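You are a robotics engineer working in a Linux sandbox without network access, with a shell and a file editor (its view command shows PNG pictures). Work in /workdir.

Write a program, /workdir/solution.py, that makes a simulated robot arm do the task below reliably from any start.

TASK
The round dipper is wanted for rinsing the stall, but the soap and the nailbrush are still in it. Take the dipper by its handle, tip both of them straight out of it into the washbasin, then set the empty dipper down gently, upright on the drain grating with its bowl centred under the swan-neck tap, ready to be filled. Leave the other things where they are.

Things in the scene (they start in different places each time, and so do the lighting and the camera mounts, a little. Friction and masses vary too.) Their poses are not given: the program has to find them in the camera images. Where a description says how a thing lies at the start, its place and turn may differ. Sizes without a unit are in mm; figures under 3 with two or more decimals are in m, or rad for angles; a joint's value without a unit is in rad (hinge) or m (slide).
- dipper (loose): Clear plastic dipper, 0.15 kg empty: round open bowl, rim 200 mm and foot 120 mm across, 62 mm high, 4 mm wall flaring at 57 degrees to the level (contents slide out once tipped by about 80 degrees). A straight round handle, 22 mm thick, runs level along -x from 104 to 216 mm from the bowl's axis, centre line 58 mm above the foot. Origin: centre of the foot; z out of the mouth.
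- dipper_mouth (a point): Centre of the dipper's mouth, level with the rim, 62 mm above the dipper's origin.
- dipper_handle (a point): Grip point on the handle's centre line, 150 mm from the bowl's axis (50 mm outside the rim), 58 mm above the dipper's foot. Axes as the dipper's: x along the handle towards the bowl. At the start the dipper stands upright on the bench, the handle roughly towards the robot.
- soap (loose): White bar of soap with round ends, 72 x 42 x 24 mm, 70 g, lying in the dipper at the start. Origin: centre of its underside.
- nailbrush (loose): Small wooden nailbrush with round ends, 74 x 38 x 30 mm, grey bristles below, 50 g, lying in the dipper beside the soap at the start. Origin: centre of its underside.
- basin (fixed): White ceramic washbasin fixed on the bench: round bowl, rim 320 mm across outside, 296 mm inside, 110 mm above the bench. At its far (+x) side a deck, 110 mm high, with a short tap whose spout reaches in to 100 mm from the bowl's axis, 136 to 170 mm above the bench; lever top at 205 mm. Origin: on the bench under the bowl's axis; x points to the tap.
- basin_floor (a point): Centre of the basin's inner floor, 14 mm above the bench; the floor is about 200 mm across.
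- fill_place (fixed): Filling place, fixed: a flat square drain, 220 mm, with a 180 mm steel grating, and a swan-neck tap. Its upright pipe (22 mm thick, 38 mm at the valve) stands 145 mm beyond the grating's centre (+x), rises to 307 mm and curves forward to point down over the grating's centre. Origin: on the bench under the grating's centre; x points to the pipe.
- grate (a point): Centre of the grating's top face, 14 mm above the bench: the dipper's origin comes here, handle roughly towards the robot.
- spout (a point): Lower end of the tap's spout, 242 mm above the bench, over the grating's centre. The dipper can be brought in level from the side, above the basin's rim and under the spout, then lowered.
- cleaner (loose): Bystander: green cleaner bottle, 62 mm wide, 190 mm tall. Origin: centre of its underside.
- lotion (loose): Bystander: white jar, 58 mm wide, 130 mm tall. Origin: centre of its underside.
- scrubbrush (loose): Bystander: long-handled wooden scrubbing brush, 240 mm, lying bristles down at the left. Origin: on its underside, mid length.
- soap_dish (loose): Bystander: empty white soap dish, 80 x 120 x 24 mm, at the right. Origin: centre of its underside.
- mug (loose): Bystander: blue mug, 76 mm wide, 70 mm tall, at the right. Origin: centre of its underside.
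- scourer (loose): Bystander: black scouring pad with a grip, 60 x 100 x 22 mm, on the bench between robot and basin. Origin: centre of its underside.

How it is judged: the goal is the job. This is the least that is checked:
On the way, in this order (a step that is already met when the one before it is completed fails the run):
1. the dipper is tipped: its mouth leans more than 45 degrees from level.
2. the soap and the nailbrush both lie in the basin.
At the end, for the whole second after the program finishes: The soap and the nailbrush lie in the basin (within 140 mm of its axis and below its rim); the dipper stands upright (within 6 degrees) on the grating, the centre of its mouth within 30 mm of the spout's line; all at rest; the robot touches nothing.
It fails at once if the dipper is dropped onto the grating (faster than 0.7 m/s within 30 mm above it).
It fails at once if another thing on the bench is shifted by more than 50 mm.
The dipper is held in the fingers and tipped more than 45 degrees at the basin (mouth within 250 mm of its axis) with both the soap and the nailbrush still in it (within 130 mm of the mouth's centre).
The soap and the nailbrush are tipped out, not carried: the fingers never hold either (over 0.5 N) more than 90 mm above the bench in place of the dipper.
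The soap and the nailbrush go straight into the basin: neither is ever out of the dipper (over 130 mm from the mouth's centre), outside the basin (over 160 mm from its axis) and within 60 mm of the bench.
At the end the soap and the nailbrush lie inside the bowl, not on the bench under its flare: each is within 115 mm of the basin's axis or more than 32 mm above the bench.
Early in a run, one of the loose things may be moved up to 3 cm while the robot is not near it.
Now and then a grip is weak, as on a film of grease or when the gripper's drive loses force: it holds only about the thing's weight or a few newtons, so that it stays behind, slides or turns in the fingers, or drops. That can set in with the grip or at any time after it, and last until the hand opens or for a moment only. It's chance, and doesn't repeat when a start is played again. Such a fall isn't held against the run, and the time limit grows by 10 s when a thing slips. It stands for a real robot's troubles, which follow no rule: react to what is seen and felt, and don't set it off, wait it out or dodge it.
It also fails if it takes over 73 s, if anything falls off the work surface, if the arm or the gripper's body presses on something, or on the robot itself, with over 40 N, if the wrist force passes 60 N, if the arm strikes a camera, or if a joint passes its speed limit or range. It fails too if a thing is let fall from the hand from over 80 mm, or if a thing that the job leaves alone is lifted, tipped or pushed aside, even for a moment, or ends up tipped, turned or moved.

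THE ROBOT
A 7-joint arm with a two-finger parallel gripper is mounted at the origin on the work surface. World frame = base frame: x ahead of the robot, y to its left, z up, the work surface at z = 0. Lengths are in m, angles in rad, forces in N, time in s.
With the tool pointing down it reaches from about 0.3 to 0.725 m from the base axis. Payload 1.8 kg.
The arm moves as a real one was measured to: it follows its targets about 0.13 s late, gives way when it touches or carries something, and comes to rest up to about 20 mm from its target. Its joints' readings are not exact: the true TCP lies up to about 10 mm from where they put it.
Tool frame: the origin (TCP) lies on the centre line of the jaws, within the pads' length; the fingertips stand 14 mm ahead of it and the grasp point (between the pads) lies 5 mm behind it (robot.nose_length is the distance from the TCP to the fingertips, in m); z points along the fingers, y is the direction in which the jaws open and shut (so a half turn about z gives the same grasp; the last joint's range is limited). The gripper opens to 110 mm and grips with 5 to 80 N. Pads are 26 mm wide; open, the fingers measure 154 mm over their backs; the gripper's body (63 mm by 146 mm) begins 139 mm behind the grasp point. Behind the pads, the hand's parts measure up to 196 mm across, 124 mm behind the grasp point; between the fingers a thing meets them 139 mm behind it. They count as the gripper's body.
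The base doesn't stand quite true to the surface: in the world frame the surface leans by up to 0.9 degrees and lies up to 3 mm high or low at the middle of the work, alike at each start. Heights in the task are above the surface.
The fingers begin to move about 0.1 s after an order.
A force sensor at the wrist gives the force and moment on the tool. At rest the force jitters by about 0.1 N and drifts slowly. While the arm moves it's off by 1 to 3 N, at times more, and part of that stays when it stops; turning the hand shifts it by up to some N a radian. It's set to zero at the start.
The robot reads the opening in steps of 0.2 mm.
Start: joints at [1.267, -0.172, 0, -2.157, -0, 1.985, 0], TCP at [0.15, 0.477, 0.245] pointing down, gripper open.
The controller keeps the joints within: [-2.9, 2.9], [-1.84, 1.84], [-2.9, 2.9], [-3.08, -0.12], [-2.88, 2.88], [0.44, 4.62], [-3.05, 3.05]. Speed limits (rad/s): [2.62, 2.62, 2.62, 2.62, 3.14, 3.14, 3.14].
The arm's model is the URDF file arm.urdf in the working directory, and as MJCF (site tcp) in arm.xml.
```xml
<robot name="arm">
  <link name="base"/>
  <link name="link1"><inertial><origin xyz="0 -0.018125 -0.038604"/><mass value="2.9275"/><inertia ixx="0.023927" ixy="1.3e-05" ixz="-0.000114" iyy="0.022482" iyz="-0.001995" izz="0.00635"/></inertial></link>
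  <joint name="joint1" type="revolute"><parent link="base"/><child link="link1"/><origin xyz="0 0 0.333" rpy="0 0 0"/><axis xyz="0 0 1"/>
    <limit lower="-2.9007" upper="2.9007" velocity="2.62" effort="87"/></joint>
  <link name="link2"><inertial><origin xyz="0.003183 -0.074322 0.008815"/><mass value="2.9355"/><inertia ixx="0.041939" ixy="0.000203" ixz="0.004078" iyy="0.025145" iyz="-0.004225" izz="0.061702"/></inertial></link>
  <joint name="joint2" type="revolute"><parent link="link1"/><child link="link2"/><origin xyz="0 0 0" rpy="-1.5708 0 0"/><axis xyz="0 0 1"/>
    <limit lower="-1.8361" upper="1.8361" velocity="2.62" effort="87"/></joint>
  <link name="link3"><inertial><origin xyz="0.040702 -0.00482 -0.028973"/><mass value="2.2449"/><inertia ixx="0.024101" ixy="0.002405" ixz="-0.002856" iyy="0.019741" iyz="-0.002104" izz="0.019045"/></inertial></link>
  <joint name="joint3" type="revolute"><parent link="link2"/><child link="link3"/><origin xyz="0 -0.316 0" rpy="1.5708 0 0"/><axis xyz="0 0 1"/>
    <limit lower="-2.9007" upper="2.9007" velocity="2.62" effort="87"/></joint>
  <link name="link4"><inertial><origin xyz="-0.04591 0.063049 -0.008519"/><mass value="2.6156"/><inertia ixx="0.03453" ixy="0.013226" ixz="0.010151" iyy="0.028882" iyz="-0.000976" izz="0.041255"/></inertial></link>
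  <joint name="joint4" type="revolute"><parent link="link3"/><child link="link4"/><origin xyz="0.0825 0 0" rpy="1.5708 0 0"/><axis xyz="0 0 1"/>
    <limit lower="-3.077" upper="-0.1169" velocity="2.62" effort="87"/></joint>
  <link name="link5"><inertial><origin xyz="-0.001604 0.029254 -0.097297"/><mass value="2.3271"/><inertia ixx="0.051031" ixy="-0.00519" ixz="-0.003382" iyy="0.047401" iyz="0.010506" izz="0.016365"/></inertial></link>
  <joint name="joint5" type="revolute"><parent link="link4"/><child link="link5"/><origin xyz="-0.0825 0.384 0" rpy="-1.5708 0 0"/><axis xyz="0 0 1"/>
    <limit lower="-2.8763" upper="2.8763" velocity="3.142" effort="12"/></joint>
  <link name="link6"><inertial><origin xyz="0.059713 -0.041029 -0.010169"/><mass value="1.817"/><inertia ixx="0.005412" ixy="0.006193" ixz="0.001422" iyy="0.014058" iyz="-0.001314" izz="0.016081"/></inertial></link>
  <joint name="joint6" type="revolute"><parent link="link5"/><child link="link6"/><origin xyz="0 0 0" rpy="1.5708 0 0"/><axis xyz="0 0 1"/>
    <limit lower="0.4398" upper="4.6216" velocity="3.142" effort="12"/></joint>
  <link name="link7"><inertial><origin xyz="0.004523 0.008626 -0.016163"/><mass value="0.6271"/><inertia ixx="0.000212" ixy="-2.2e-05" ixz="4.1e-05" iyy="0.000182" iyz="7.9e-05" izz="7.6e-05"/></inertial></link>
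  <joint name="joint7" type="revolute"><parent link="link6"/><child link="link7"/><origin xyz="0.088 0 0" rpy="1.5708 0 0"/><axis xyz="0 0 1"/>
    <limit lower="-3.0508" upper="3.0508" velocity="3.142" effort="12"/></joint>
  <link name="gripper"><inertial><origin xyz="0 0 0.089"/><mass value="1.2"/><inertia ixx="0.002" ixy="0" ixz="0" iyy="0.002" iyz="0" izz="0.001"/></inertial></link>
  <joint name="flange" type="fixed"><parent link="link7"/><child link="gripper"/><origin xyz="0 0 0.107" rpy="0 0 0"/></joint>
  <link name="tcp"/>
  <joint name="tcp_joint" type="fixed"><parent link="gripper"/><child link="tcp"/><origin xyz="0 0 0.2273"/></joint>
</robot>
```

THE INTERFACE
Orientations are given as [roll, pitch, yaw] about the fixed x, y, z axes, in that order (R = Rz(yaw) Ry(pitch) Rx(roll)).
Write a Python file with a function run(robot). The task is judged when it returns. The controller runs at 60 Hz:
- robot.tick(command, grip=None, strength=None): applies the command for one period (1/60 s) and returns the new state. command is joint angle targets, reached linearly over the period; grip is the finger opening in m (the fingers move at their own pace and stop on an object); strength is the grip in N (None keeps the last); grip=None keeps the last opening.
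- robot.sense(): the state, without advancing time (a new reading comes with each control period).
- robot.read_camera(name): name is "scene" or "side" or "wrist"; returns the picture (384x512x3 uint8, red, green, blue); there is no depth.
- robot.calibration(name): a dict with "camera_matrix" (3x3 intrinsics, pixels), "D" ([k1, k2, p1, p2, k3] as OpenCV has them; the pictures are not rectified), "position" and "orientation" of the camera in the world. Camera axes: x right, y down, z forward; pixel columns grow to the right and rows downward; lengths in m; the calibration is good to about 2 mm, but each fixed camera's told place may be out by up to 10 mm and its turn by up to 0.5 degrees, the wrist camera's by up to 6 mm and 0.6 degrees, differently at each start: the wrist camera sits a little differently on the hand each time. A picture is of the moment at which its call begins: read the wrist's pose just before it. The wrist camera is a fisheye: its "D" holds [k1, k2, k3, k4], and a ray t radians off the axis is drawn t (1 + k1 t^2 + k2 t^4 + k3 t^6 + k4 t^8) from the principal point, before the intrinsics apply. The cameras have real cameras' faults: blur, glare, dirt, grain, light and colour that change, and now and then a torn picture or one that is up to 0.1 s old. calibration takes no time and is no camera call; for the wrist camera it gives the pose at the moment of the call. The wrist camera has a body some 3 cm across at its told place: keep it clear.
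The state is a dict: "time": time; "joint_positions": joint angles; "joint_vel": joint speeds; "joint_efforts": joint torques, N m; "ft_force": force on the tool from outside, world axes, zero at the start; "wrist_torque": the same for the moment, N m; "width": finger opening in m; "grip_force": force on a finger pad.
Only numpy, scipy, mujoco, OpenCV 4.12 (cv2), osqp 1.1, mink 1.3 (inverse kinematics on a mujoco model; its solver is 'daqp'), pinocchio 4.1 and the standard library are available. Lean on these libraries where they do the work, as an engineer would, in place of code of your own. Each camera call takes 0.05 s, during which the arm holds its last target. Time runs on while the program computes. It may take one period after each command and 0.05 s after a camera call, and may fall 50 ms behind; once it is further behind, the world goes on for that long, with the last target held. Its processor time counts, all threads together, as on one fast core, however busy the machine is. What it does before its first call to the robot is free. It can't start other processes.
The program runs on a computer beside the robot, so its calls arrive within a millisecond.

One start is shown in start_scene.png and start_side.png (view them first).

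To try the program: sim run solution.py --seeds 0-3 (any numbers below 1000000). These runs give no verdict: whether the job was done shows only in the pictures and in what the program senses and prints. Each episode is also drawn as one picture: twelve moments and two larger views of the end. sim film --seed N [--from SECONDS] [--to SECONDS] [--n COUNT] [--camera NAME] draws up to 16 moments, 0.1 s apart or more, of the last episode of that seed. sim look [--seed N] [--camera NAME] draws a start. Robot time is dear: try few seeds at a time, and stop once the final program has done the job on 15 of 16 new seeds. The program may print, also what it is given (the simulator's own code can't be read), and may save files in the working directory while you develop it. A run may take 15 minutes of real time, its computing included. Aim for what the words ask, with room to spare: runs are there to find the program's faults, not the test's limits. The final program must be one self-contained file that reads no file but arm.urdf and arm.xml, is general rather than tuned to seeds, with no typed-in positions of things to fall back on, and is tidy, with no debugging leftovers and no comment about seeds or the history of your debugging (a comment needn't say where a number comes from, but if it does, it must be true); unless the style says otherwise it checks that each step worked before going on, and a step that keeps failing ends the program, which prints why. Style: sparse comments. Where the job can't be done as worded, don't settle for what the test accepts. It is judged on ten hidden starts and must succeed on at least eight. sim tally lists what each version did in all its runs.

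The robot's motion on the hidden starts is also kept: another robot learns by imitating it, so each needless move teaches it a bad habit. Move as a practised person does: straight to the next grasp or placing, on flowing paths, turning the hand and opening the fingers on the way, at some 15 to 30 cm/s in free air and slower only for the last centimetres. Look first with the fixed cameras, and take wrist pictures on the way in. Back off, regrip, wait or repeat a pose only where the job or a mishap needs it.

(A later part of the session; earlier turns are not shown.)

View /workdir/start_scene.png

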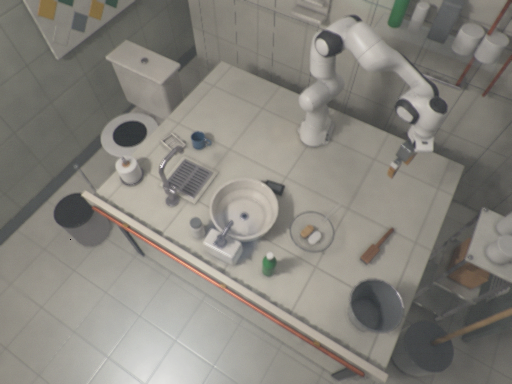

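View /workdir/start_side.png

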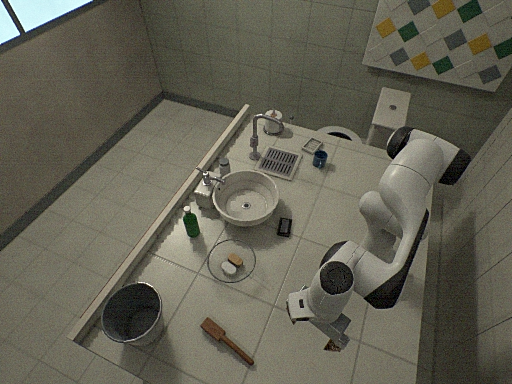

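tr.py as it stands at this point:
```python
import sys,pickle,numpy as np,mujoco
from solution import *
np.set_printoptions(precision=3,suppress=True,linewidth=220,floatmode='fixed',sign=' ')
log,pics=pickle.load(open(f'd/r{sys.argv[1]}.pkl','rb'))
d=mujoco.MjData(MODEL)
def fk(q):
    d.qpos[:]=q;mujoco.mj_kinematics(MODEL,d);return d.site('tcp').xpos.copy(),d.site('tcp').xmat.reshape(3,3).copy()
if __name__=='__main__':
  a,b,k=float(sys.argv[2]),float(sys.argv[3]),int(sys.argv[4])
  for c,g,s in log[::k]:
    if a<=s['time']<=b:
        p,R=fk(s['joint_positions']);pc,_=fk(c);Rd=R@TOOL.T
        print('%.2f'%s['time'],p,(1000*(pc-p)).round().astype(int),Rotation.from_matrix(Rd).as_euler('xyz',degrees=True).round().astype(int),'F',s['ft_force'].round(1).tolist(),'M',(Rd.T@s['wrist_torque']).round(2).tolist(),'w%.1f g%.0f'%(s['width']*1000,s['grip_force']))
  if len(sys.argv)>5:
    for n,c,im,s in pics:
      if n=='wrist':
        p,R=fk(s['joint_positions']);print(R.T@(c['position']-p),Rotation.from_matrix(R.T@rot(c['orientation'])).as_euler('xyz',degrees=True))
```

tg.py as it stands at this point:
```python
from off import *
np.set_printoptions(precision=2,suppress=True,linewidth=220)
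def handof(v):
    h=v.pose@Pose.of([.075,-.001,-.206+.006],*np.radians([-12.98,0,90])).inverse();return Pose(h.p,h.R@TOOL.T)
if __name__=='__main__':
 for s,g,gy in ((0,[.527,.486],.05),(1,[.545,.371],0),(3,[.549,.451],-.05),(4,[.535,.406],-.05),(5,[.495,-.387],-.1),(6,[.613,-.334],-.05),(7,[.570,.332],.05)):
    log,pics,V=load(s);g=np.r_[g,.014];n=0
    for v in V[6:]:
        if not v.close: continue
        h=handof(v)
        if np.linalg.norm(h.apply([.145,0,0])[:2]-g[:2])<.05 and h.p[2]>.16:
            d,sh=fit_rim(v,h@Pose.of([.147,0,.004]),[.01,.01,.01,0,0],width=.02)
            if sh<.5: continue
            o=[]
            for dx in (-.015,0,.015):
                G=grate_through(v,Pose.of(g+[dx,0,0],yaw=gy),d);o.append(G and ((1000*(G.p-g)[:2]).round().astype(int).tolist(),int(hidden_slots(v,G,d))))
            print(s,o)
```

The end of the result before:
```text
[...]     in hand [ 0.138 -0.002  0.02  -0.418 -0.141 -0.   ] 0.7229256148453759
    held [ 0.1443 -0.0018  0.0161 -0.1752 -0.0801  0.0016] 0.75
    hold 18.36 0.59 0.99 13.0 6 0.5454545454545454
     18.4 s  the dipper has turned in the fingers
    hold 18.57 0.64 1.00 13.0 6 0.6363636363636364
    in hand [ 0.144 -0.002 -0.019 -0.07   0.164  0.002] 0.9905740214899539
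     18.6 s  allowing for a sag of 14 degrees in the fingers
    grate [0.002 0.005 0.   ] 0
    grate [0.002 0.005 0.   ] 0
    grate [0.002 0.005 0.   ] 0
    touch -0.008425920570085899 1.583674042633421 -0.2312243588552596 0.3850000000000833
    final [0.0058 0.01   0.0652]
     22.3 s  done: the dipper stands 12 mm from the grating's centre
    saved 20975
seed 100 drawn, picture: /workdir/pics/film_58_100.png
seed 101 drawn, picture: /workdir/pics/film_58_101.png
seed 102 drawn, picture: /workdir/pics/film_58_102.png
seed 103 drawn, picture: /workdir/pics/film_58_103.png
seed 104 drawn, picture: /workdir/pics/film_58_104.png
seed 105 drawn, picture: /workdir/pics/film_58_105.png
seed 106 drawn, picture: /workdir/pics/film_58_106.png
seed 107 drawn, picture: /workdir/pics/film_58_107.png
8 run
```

```bash
cd /workdir; cat > ends.py <<'E'
import sys,cv2,glob,os,numpy as np
ims=[]
for s in sys.argv[1:]:
    f=max(glob.glob(f'pics/film_*_{s}.png'),key=os.path.getmtime);im=cv2.imread(f)
    a=im[675:,600:][110:400,110:400];b=im[450:675,900:1200][70:190,70:220]
    t=np.hstack([cv2.resize(a,(400,400),interpolation=cv2.INTER_CUBIC),cv2.resize(b,(500,400),interpolation=cv2.INTER_CUBIC)[:,120:380]]);t=np.clip(t*max(1,120/t.mean()),0,255).astype(np.uint8)
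    cv2.putText(t,s,(5,25),0,.9,(0,0,255),2);ims.append(t)
while len(ims)%3: ims.append(ims[0]*0)
cv2.imwrite('v.png',np.vstack([np.hstack(ims[i:i+3]) for i in range(0,len(ims),3)]))
E
python ends.py 20 21 22 23 100 101 102 103 104 105 106 107; python tr.py 107 5.4 8.5 6;python tr.py 107 12.5 17 8; sim film --seed 107 --from 11 --to 19 --n 16 --camera side
```

View /workdir/v.png

```text
5.46 [ 0.449 -0.364  0.060] [ 1  3  6] [  0   0  12] F [-1.2, -0.1, -0.1] M [0.0, 0.17, -0.06] w44.1 g0
5.56 [ 0.449 -0.363  0.060] [ 1  3  6] [  0   0  12] F [-1.7, -0.1, -0.2] M [0.01, 0.31, -0.02] w18.1 g70
5.71 [ 0.449 -0.363  0.060] [ 0  3  9] [  0   0  12] F [-1.1, -0.3, -1.0] M [0.04, 0.23, -0.02] w16.3 g72
5.81 [ 0.449 -0.363  0.060] [ 1  3  6] [  0   0  12] F [-1.2, -0.4, -0.4] M [-0.03, 0.25, -0.04] w19.6 g9
5.91 [ 0.449 -0.363  0.060] [ 1  3  7] [  0   0  12] F [-1.2, -0.0, -0.6] M [0.01, 0.18, -0.04] w19.8 g9
6.11 [ 0.449 -0.363  0.060] [ 2  3  6] [  0   0  12] F [-1.2, -0.2, -0.5] M [0.01, 0.26, -0.02] w19.8 g9
6.21 [ 0.449 -0.363  0.060] [ 5  3  5] [  0   0  12] F [-1.7, -0.5, -0.3] M [-0.01, 0.35, -0.05] w19.8 g9
6.31 [ 0.450 -0.363  0.060] [ 5  2  5] [  0   0  12] F [-1.9, -0.6, -0.3] M [-0.03, 0.34, -0.04] w19.8 g9
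6.41 [ 0.450 -0.362  0.060] [ 2  2  5] [  0   0  12] F [-1.8, -0.3, -0.1] M [0.01, 0.28, -0.06] w20.5 g5
6.51 [ 0.450 -0.362  0.060] [ 2  2  5] [  0   0  12] F [-1.6, -0.4, -0.2] M [0.01, 0.29, -0.04] w20.4 g5
6.61 [ 0.450 -0.362  0.060] [ 2  2  5] [  0   0  12] F [-1.6, -0.3, -0.2] M [0.01, 0.29, -0.05] w20.4 g5
6.71 [ 0.450 -0.362  0.060] [ 2  3  6] [  0   0  12] F [-1.8, -0.3, -0.3] M [-0.0, 0.29, -0.05] w20.4 g5
6.81 [ 0.450 -0.362  0.060] [ 2  3  6] [  0   0  12] F [-1.3, -0.4, -0.9] M [-0.08, 0.26, -0.08] w15.4 g70
6.91 [ 0.450 -0.362  0.060] [ 2  3  6] [  0   0  12] F [-1.4, -0.0, -0.3] M [0.05, 0.29, -0.04] w20.1 g3
7.01 [ 0.450 -0.362  0.060] [ 2  3  6] [  0   0  12] F [-1.3, -0.2, -0.1] M [-0.01, 0.16, -0.04] w50.6 g0
7.16 [ 0.450 -0.362  0.060] [ 2  2  6] [  0   0  12] F [-1.3, -0.1, -0.2] M [-0.01, 0.17, -0.04] w59.6 g0
7.26 [ 0.450 -0.362  0.060] [ 1  1  5] [  0   0  12] F [-1.2, -0.0, -0.1] M [-0.02, 0.16, -0.06] w59.9 g0
7.36 [ 0.450 -0.362  0.060] [ 0 -1  3] [  0   0  12] F [-1.2, -0.0, -0.2] M [-0.0, 0.18, -0.05] w59.9 g0
7.46 [ 0.450 -0.362  0.060] [-1 -2  1] [  0   0  12] F [-1.1, -0.2, -0.4] M [0.02, 0.16, -0.04] w59.9 g0
7.56 [ 0.450 -0.362  0.060] [-1 -2  1] [  0   0  12] F [-1.2, -0.2, -0.1] M [0.02, 0.17, -0.04] w59.9 g0
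7.66 [ 0.449 -0.363  0.060] [ 0 -1  1] [  0   0  13] F [-1.2, -0.1, -0.2] M [-0.02, 0.19, -0.05] w59.9 g0
7.76 [ 0.449 -0.363  0.060] [ 0  0  1] [  0   0  13] F [-0.9, -0.1, -0.1] M [0.03, 0.14, -0.04] w59.9 g0
7.86 [ 0.449 -0.363  0.060] [ 0 -1  0] [  0   0  13] F [-1.1, -0.2, -0.1] M [-0.01, 0.18, -0.05] w59.9 g0
7.96 [ 0.449 -0.363  0.060] [-1 -1  0] [  0   0  13] F [-1.0, -0.0, -0.2] M [-0.0, 0.15, -0.04] w40.2 g0
8.06 [ 0.449 -0.363  0.060] [-1 -1  0] [  0   0  13] F [-1.2, -0.0, 0.9] M [0.11, 0.19, -0.02] w15.3 g70
8.21 [ 0.449 -0.363  0.060] [-1 -1  2] [  0   0  13] F [-1.3, 0.0, 1.0] M [0.12, 0.19, -0.02] w15.1 g70
8.31 [ 0.449 -0.363  0.060] [-3  0 16] [  0   0  13] F [-0.7, -0.1, -1.2] M [-0.0, 0.09, -0.08] w15.1 g70
8.41 [ 0.450 -0.364  0.062] [-5  0 31] [  0   0  13] F [-1.0, -0.4, -2.7] M [0.11, 0.25, 0.01] w15.1 g70
12.68 [ 0.457  0.004  0.244] [-2  0 11] [ 104   16    9] F [-1.5, 1.0, -2.8] M [-2.6, -0.98, -0.36] w15.1 g70
12.81 [ 0.456  0.004  0.244] [-3  0 13] [ 104   16    9] F [-2.0, 1.4, -2.4] M [-2.52, -0.85, -0.3] w17.2 g29
12.94 [ 0.456  0.004  0.244] [-3  0  7] [ 104   16    9] F [-1.4, 0.4, -2.2] M [-2.36, -1.03, -0.22] w15.3 g69
13.18 [ 0.454  0.004  0.243] [-1 -1  9] [ 104   17    9] F [-2.0, 1.4, -2.6] M [-2.58, -0.93, -0.36] w15.3 g70
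13.31 [ 0.455  0.004  0.244] [-1 -3 15] [ 104   17    9] F [-2.2, 1.8, -3.3] M [-2.63, -0.94, -0.35] w15.3 g70
13.44 [ 0.456  0.002  0.244] [ 0 -2 16] [ 101   17    8] F [-2.6, 1.8, -3.1] M [-2.69, -0.93, -0.38] w15.3 g70
13.57 [ 0.457 -0.003  0.242] [-3  2  8] [ 93  16   8] F [-2.8, 0.7, -3.3] M [-2.65, -0.91, -0.37] w15.3 g70
13.71 [ 0.458 -0.007  0.238] [-10   5  -4] [ 83  16   8] F [-2.4, 0.2, -2.5] M [-2.57, -0.87, -0.38] w15.3 g70
13.84 [ 0.456 -0.009  0.230] [-14   4  -9] [ 72  16   8] F [-1.1, -0.1, -1.5] M [-2.42, -0.75, -0.37] w15.3 g70
13.97 [ 0.453 -0.010  0.218] [-14   1  -7] [ 61  16   8] F [-1.3, 0.2, -2.4] M [-2.28, -0.65, -0.34] w15.3 g70
14.11 [ 0.450 -0.012  0.205] [-14  -1  -5] [ 51  16   8] F [-1.0, -1.1, -2.6] M [-2.06, -0.59, -0.32] w15.3 g70
14.24 [ 0.448 -0.016  0.194] [-13  -3  -4] [ 41  16   8] F [-0.9, -0.2, -2.3] M [-1.73, -0.53, -0.27] w15.3 g70
14.38 [ 0.446 -0.021  0.185] [-12  -4  -4] [ 30  15   8] F [-1.0, -0.5, -1.4] M [-1.32, -0.47, -0.21] w15.3 g70
14.51 [ 0.444 -0.026  0.176] [-10  -6  -5] [ 20  15   8] F [-0.2, 0.3, -1.2] M [-0.84, -0.42, -0.19] w15.3 g70
14.64 [ 0.441 -0.031  0.166] [ -6 -13  -6] [ 10  15   8] F [-0.8, 1.8, -0.4] M [-0.36, -0.39, -0.08] w15.3 g70
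14.78 [ 0.438 -0.035  0.157] [ -1 -15  -3] [  3  15   8] F [-1.9, 1.1, -1.1] M [-0.02, -0.33, -0.06] w15.3 g70
14.91 [ 0.436 -0.040  0.149] [  5 -10  -5] [  1  15   8] F [-1.6, 1.1, -1.7] M [0.04, -0.33, -0.03] w15.3 g70
15.04 [ 0.436 -0.042  0.143] [ 5 -3 -6] [  0  15   8] F [-0.7, 0.2, -1.1] M [-0.02, -0.35, -0.04] w15.3 g70
15.18 [ 0.437 -0.042  0.137] [ 3 -1 -6] [  0  15   7] F [-1.1, -0.2, -1.0] M [0.02, -0.36, -0.04] w15.3 g70
15.31 [ 0.437 -0.042  0.131] [ 3 -1 -3] [  0  15   8] F [-0.9, -0.2, -0.6] M [-0.0, -0.51, -0.08] w20.7 g5
15.44 [ 0.438 -0.042  0.127] [ 2 -1  0] [  0  15   8] F [-1.4, 0.1, 1.1] M [0.09, -0.31, -0.01] w20.5 g5
15.57 [ 0.438 -0.042  0.127] [ 1 -1  3] [  0  15   8] F [-1.4, -0.2, 2.4] M [0.08, -0.29, -0.02] w20.5 g5
15.71 [ 0.438 -0.042  0.127] [ 1 -1  4] [  0  15   8] F [-1.1, -0.1, 2.0] M [0.07, -0.42, -0.03] w15.4 g70
15.84 [ 0.438 -0.042  0.127] [ 1 -1  3] [  0  15   8] F [-1.6, 0.2, -0.4] M [0.08, -0.35, -0.03] w29.4 g0
15.97 [ 0.438 -0.042  0.127] [ 1 -1  3] [  0  15   8] F [-1.2, 0.1, 0.1] M [0.02, -0.45, -0.04] w44.1 g0
16.11 [ 0.438 -0.042  0.127] [ 2 -2  4] [  0  15   8] F [-1.1, 0.0, 0.2] M [0.02, -0.46, -0.04] w40.2 g0
16.24 [ 0.438 -0.042  0.127] [ 3 -2  4] [  0  15   8] F [-1.1, -0.0, -0.1] M [0.07, -0.48, 0.02] w15.3 g70
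16.43 [ 0.438 -0.042  0.127] [-1 -3 14] [  0  15   8] F [-1.4, 0.6, -0.4] M [0.15, -0.42, 0.02] w15.3 g70
16.56 [ 0.440 -0.044  0.131] [-6 -4 31] [  1  14   8] F [0.0, 1.1, -2.6] M [0.09, -0.39, -0.03] w15.3 g70
16.74 [ 0.445 -0.048  0.153] [-9  3 40] [  4  11   8] F [-1.3, 0.6, -2.8] M [-0.16, -0.23, -0.06] w15.3 g70
16.88 [ 0.446 -0.049  0.179] [-5  8 28] [ 7  8  8] F [-0.5, -1.4, -1.3] M [-0.33, 0.0, -0.11] w15.3 g70
picture: /workdir/pics/part_0_107.png
```

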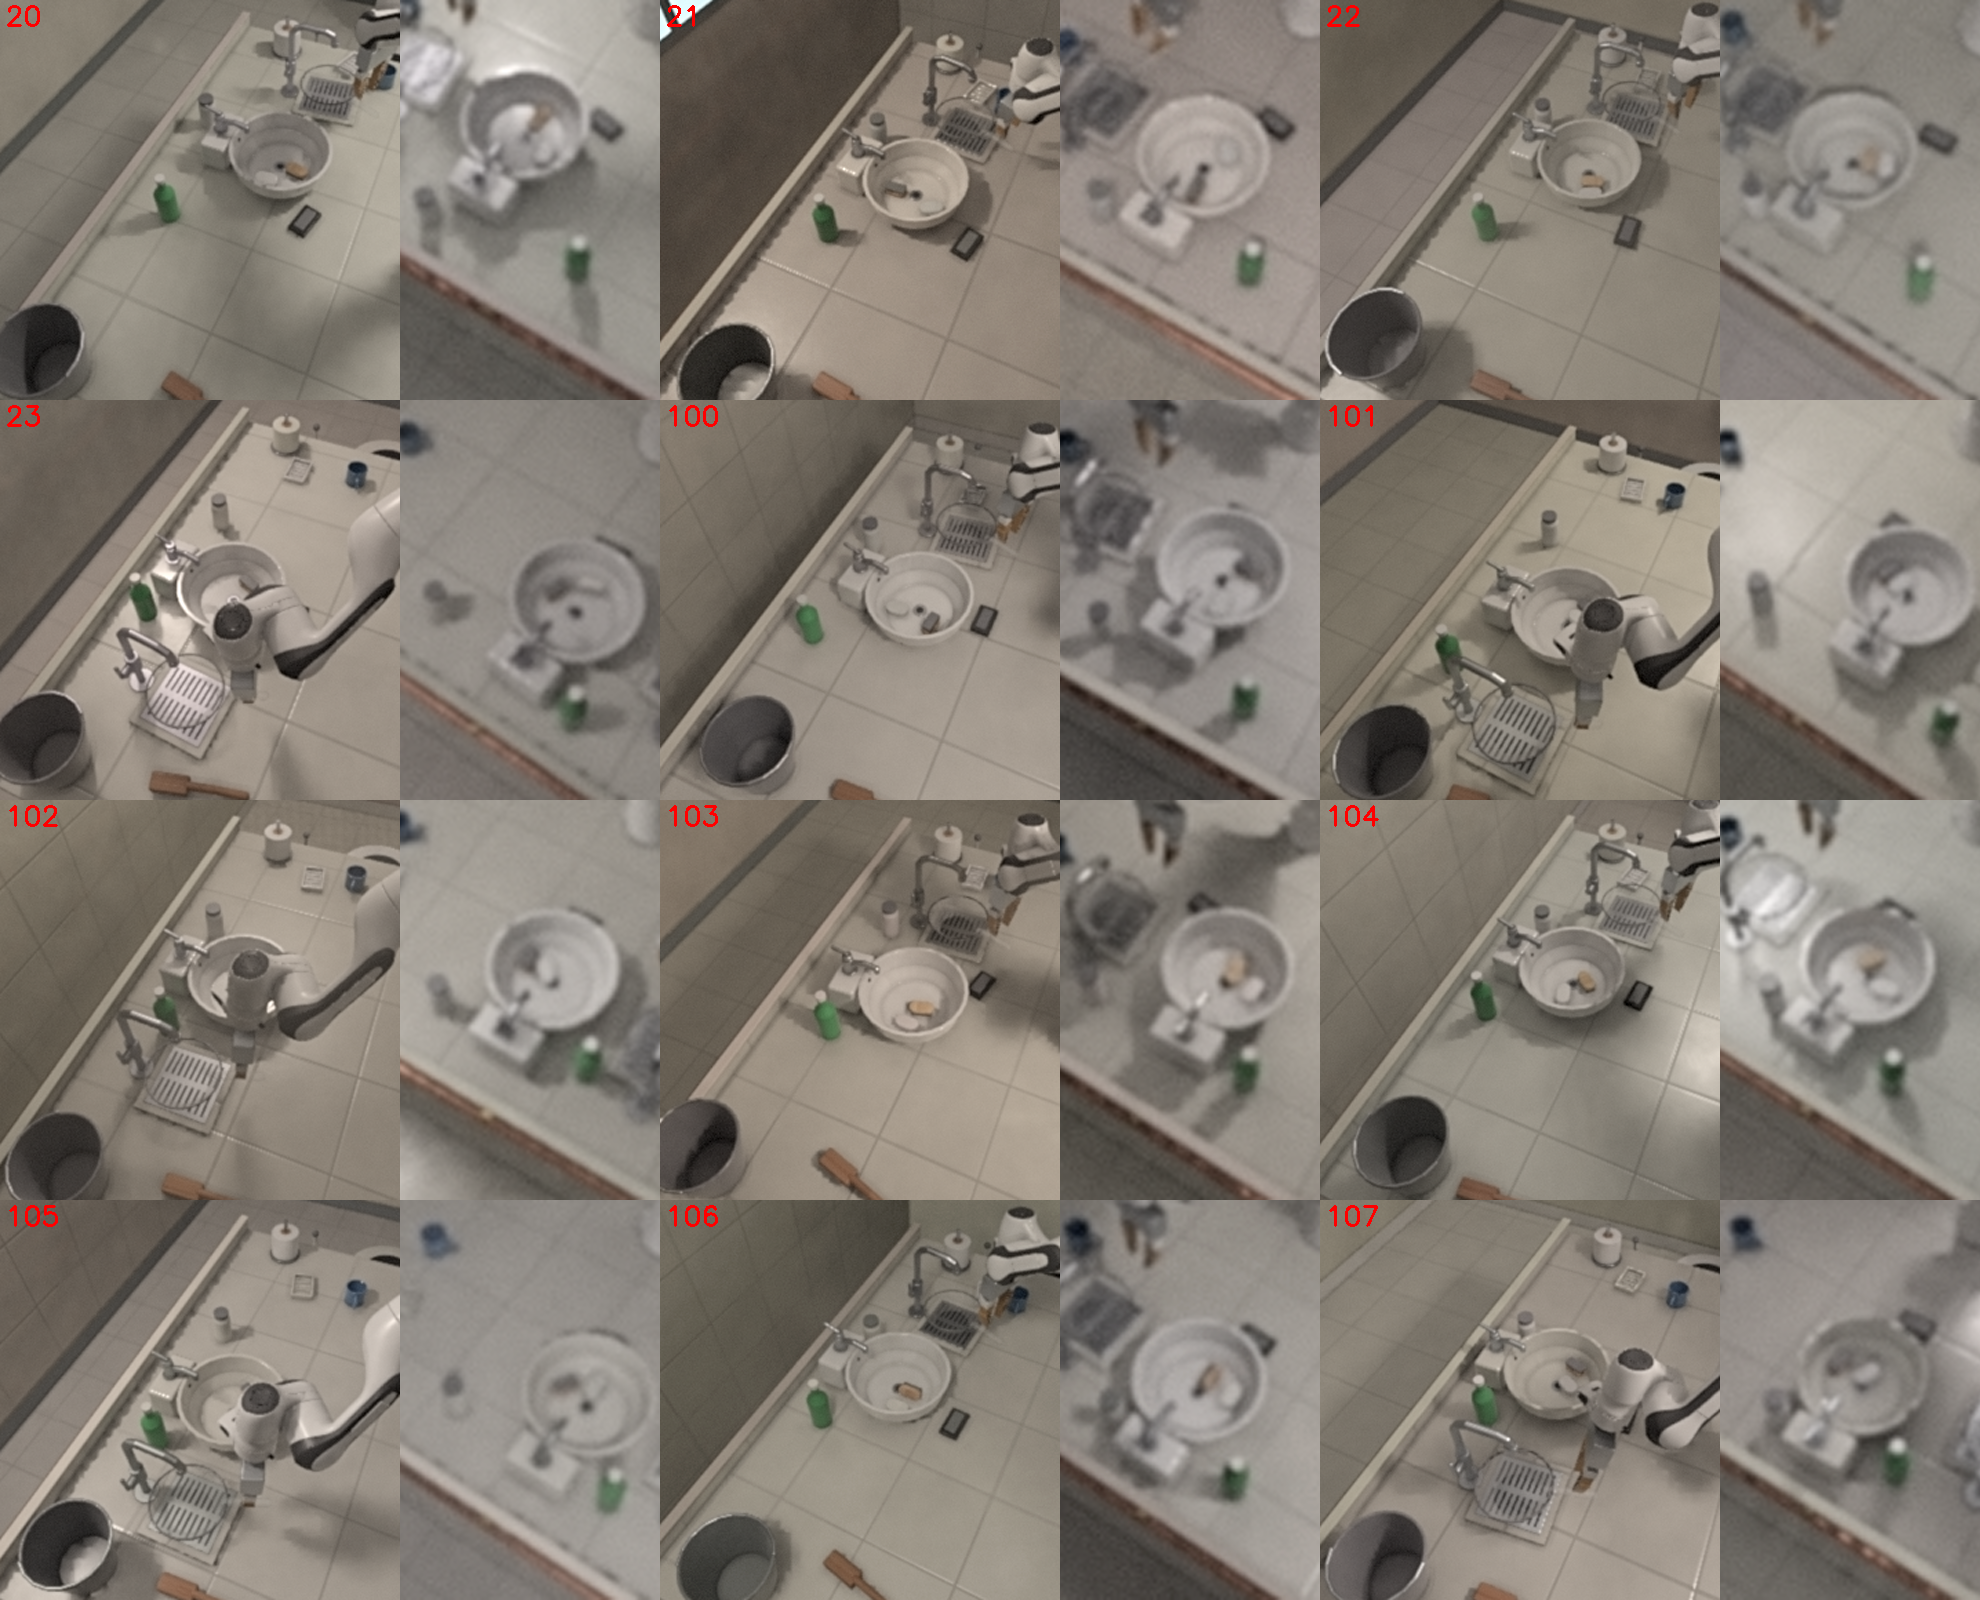

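```bash
cd /workdir; cat > wd.py <<'E'
from tg import *
import glob,sys
for s in sys.argv[1:]:
    log,pics,V=load(s);o=[];prev=False
    W=np.array([x[2]['width'] for x in log if x[2]['grip_force']>60])*1000
    v=next(v for v,p in zip(V,pics) if v.close and .006<p[3]['width']<.03);h=handof(v)
    d,sh=fit_rim(v,Pose.of(h.apply([.145,0,.004]),yaw=h.yaw),[.01,.01,.008,0,0],width=.02)
    Q=np.array([x[2]['joint_positions'] for x in log])
    print(s,'depth %.1f'%(1000*(h.inverse()@d).p[2]-4+6),np.percentile(W,[1,10,50,90]).round(1),'q4min %.2f q6min %.2f'%(Q[:,3].min(),Q[:,5].min()))
E
python wd.py 1 2 3 4 5 6 7 8 9 10 11 12 13 14 15 16 17 18 19 20 21 22 23 100 101 102 103 104 105 106 107; sim film --seed 104 --from 3 --to 13.5 --n 16 --camera side
```

```text
1 depth 13.3 [18.1 18.1 18.1 18.1] q4min -2.84 q6min 1.15
2 depth 12.2 [18.1 18.1 18.1 18.1] q4min -2.81 q6min 1.83
3 depth 13.0 [18.1 18.1 18.1 18.1] q4min -2.82 q6min 1.18
4 depth 5.3 [18.1 18.1 18.1 18.1] q4min -2.74 q6min 1.15
5 depth 9.5 [18.1 18.1 18.1 18.1] q4min -2.70 q6min 1.11
6 depth 8.4 [18.1 18.1 18.1 18.1] q4min -2.66 q6min 1.07
7 depth 6.3 [18.1 18.1 18.1 18.1] q4min -2.71 q6min 1.09
8 depth 7.9 [18.1 18.1 18.1 18.1] q4min -2.75 q6min 1.16
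9 depth 9.3 [16.8 16.9 18.1 18.1] q4min -2.81 q6min 1.93
10 depth 6.0 [10.1 10.3 14.9 18.1] q4min -2.78 q6min 1.11
11 depth 5.3 [18.1 18.1 18.1 18.1] q4min -2.81 q6min 1.22
12 depth 2.8 [18.1 18.1 18.1 18.1] q4min -2.76 q6min 1.09
13 depth 4.9 [18.1 18.1 18.1 18.1] q4min -2.74 q6min 1.18
14 depth 4.2 [18.1 18.1 18.1 18.1] q4min -2.69 q6min 1.21
15 depth 5.3 [18.1 18.1 18.1 18.1] q4min -2.76 q6min 1.06
16 depth 5.4 [17.8 17.8 18.1 18.1] q4min -2.78 q6min 1.15
17 depth 5.8 [18.1 18.1 18.1 18.1] q4min -2.67 q6min 1.16
18 depth 4.4 [15.1 15.1 15.1 18.1] q4min -2.69 q6min 1.12
19 depth 5.4 [15.5 18.1 18.1 18.1] q4min -2.66 q6min 1.19
20 depth 3.4 [18.1 18.1 18.1 18.1] q4min -2.78 q6min 1.22
21 depth 6.0 [15.1 15.3 15.3 18.1] q4min -2.78 q6min 1.11
22 depth 6.0 [18.1 18.1 18.3 18.3] q4min -2.71 q6min 1.13
23 depth 4.5 [10.7 10.7 18.1 18.1] q4min -2.70 q6min 1.16
100 depth 3.7 [18.1 18.1 18.1 18.1] q4min -2.73 q6min 1.05
101 depth 5.2 [18.1 18.1 18.1 18.1] q4min -2.71 q6min 1.16
102 depth 2.0 [18.1 18.1 18.1 18.1] q4min -2.72 q6min 1.09
103 depth 4.5 [18.1 18.1 18.1 18.1] q4min -2.73 q6min 1.04
104 depth 3.6 [18.1 18.1 18.1 18.1] q4min -2.61 q6min 1.10
105 depth 4.6 [18.1 18.1 18.1 18.1] q4min -2.77 q6min 1.17
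106 depth 2.0 [18.1 18.1 18.1 18.1] q4min -2.51 q6min 1.08
107 depth 2.7 [15.1 15.1 15.3 15.3] q4min -2.74 q6min 1.06
picture: /workdir/pics/part_1_104.png
```

View /workdir/pics/part_1_104.png

```bash
cd /workdir; cat > clr.py <<'E'
from tg import *
import sys,re
d=mujoco.MjData(MODEL)
def hand(q):
    d.qpos[:]=q;mujoco.mj_kinematics(MODEL,d);R=d.site('tcp').xmat.reshape(3,3);return Pose(d.site('tcp').xpos-.006*R[:,2],R@TOOL.T)
A=np.linspace(0,2*np.pi,60)
S=np.vstack([circle(A,.06+.042*u)+[0,0,-.062*(1-u)] for u in np.linspace(0,1,8)]+[np.c_[-np.arange(.1,.216,.01),np.zeros(12),np.zeros(12)-.015]])
for s in sys.argv[1:]:
    log,pics,V=load(s)
    b,g,_,_=survey([V[1],V[4]]);held=Pose.of([.145,0,.004],0,0,0);held=Pose.of([0,0,0],pitch=.04)@held
    m={}
    def up(k,v,t):
        if v<m.get(k,(9,))[0]: m[k]=(round(v*1000)/1000,round(t,1))
    sp=[];pp=None
    for c,gr,st in log:
        h=hand(st['joint_positions']);t=st['time']
        if pp is not None: sp.append(np.linalg.norm(h.p-pp[0])/(t-pp[1]))
        pp=(h.p,t)
        cam=h.apply(TOOL@[.075,0,-.2])
        up('cam-tap',np.hypot(*(cam-g.p)[:2])-.026 if cam[2]<.33 else 9,t)
        if st['grip_force']<30: continue
        P=(h@held).apply(S)-[0,0,.006];r=np.hypot(*(P-b)[:,:2].T)
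        up('rim%d'%((h@held).tilt>.3),np.min(np.hypot(r-.154,np.maximum(P[:,2]-.104,0)))-.006,t)
        q=P-b;up('btap',np.min(np.linalg.norm(np.c_[np.maximum(.1-q[:,0],0),np.maximum(abs(q[:,1])-.012,0),np.maximum(abs(P[:,2]-.153)-.017,0)],axis=1)),t)
        q=g.inverse().apply(P);up('pipe',np.min(np.hypot(q[:,0]-.145,q[:,1]))-.019,t);up('spout',np.min(np.hypot(np.maximum(np.hypot(q[:,0],q[:,1])-.012,0),.228-q[:,2])),t)
        up('lip',P[:,2].min() if (h@held).tilt>.7 else 9,t)
    print(s,m,'v %.2f'%max(sp))
E
python clr.py 100 101 102 103 104 105 106 | sed 's/np.float64//g'
```

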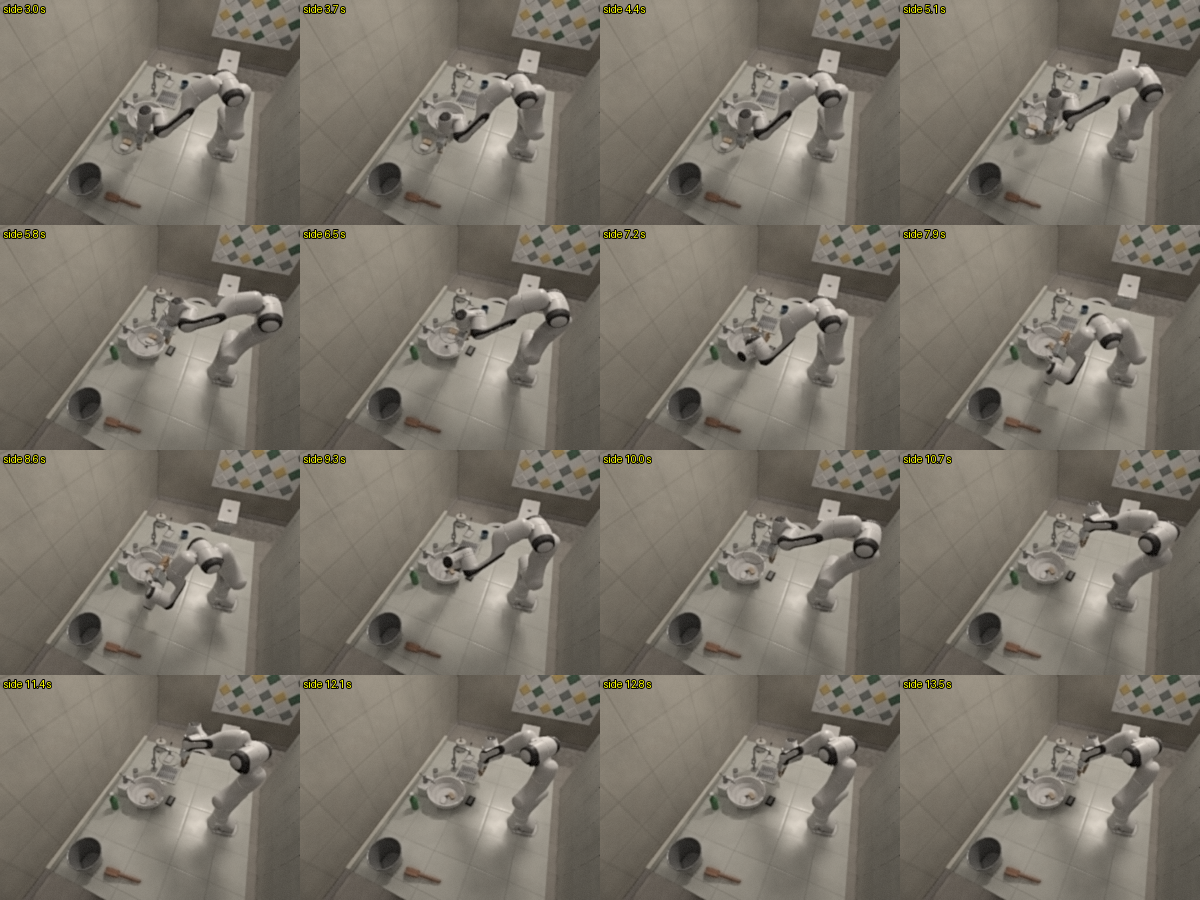

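```text
100 {'cam-tap': (0.057, 13.3), 'rim0': (0.016, 10.0), 'btap': (0.034, 6.5), 'pipe': (0.017, 11.6), 'spout': (0.042, 10.5), 'rim1': (0.034, 7.8), 'lip': (0.082, 7.5)} v 0.32
101 {'cam-tap': (0.067, 14.8), 'rim0': (0.023, 11.7), 'btap': (0.037, 8.0), 'pipe': (0.028, 14.3), 'spout': (0.042, 12.1), 'rim1': (0.033, 9.3), 'lip': (0.085, 9.0)} v 0.33
102 {'cam-tap': (0.052, 14.0), 'rim0': (0.012, 5.8), 'btap': (0.024, 7.7), 'pipe': (0.013, 14.0), 'spout': (0.045, 11.8), 'rim1': (0.038, 8.7), 'lip': (0.083, 8.7)} v 0.32
103 {'cam-tap': (0.058, 11.9), 'rim0': (0.015, 9.7), 'btap': (0.032, 6.0), 'pipe': (0.018, 12.5), 'spout': (0.043, 10.2), 'rim1': (0.034, 7.4), 'lip': (0.081, 7.1)} v 0.34
104 {'cam-tap': (0.054, 12.9), 'rim0': (0.021, 4.5), 'btap': (0.03, 6.6), 'pipe': (0.012, 11.7), 'spout': (0.039, 10.6), 'rim1': (0.039, 7.9), 'lip': (0.086, 7.6)} v 0.38
105 {'cam-tap': (0.049, 15.0), 'rim0': (0.02, 11.9), 'btap': (0.029, 8.4), 'pipe': (0.011, 14.5), 'spout': (0.043, 12.3), 'rim1': (0.039, 9.6), 'lip': (0.087, 9.3)} v 0.33
106 {'cam-tap': (0.061, 12.7), 'rim0': (0.022, 10.2), 'btap': (0.039, 6.6), 'pipe': (0.018, 12.9), 'spout': (0.038, 10.7), 'rim1': (0.034, 7.7), 'lip': (0.085, 7.6)} v 0.32
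```

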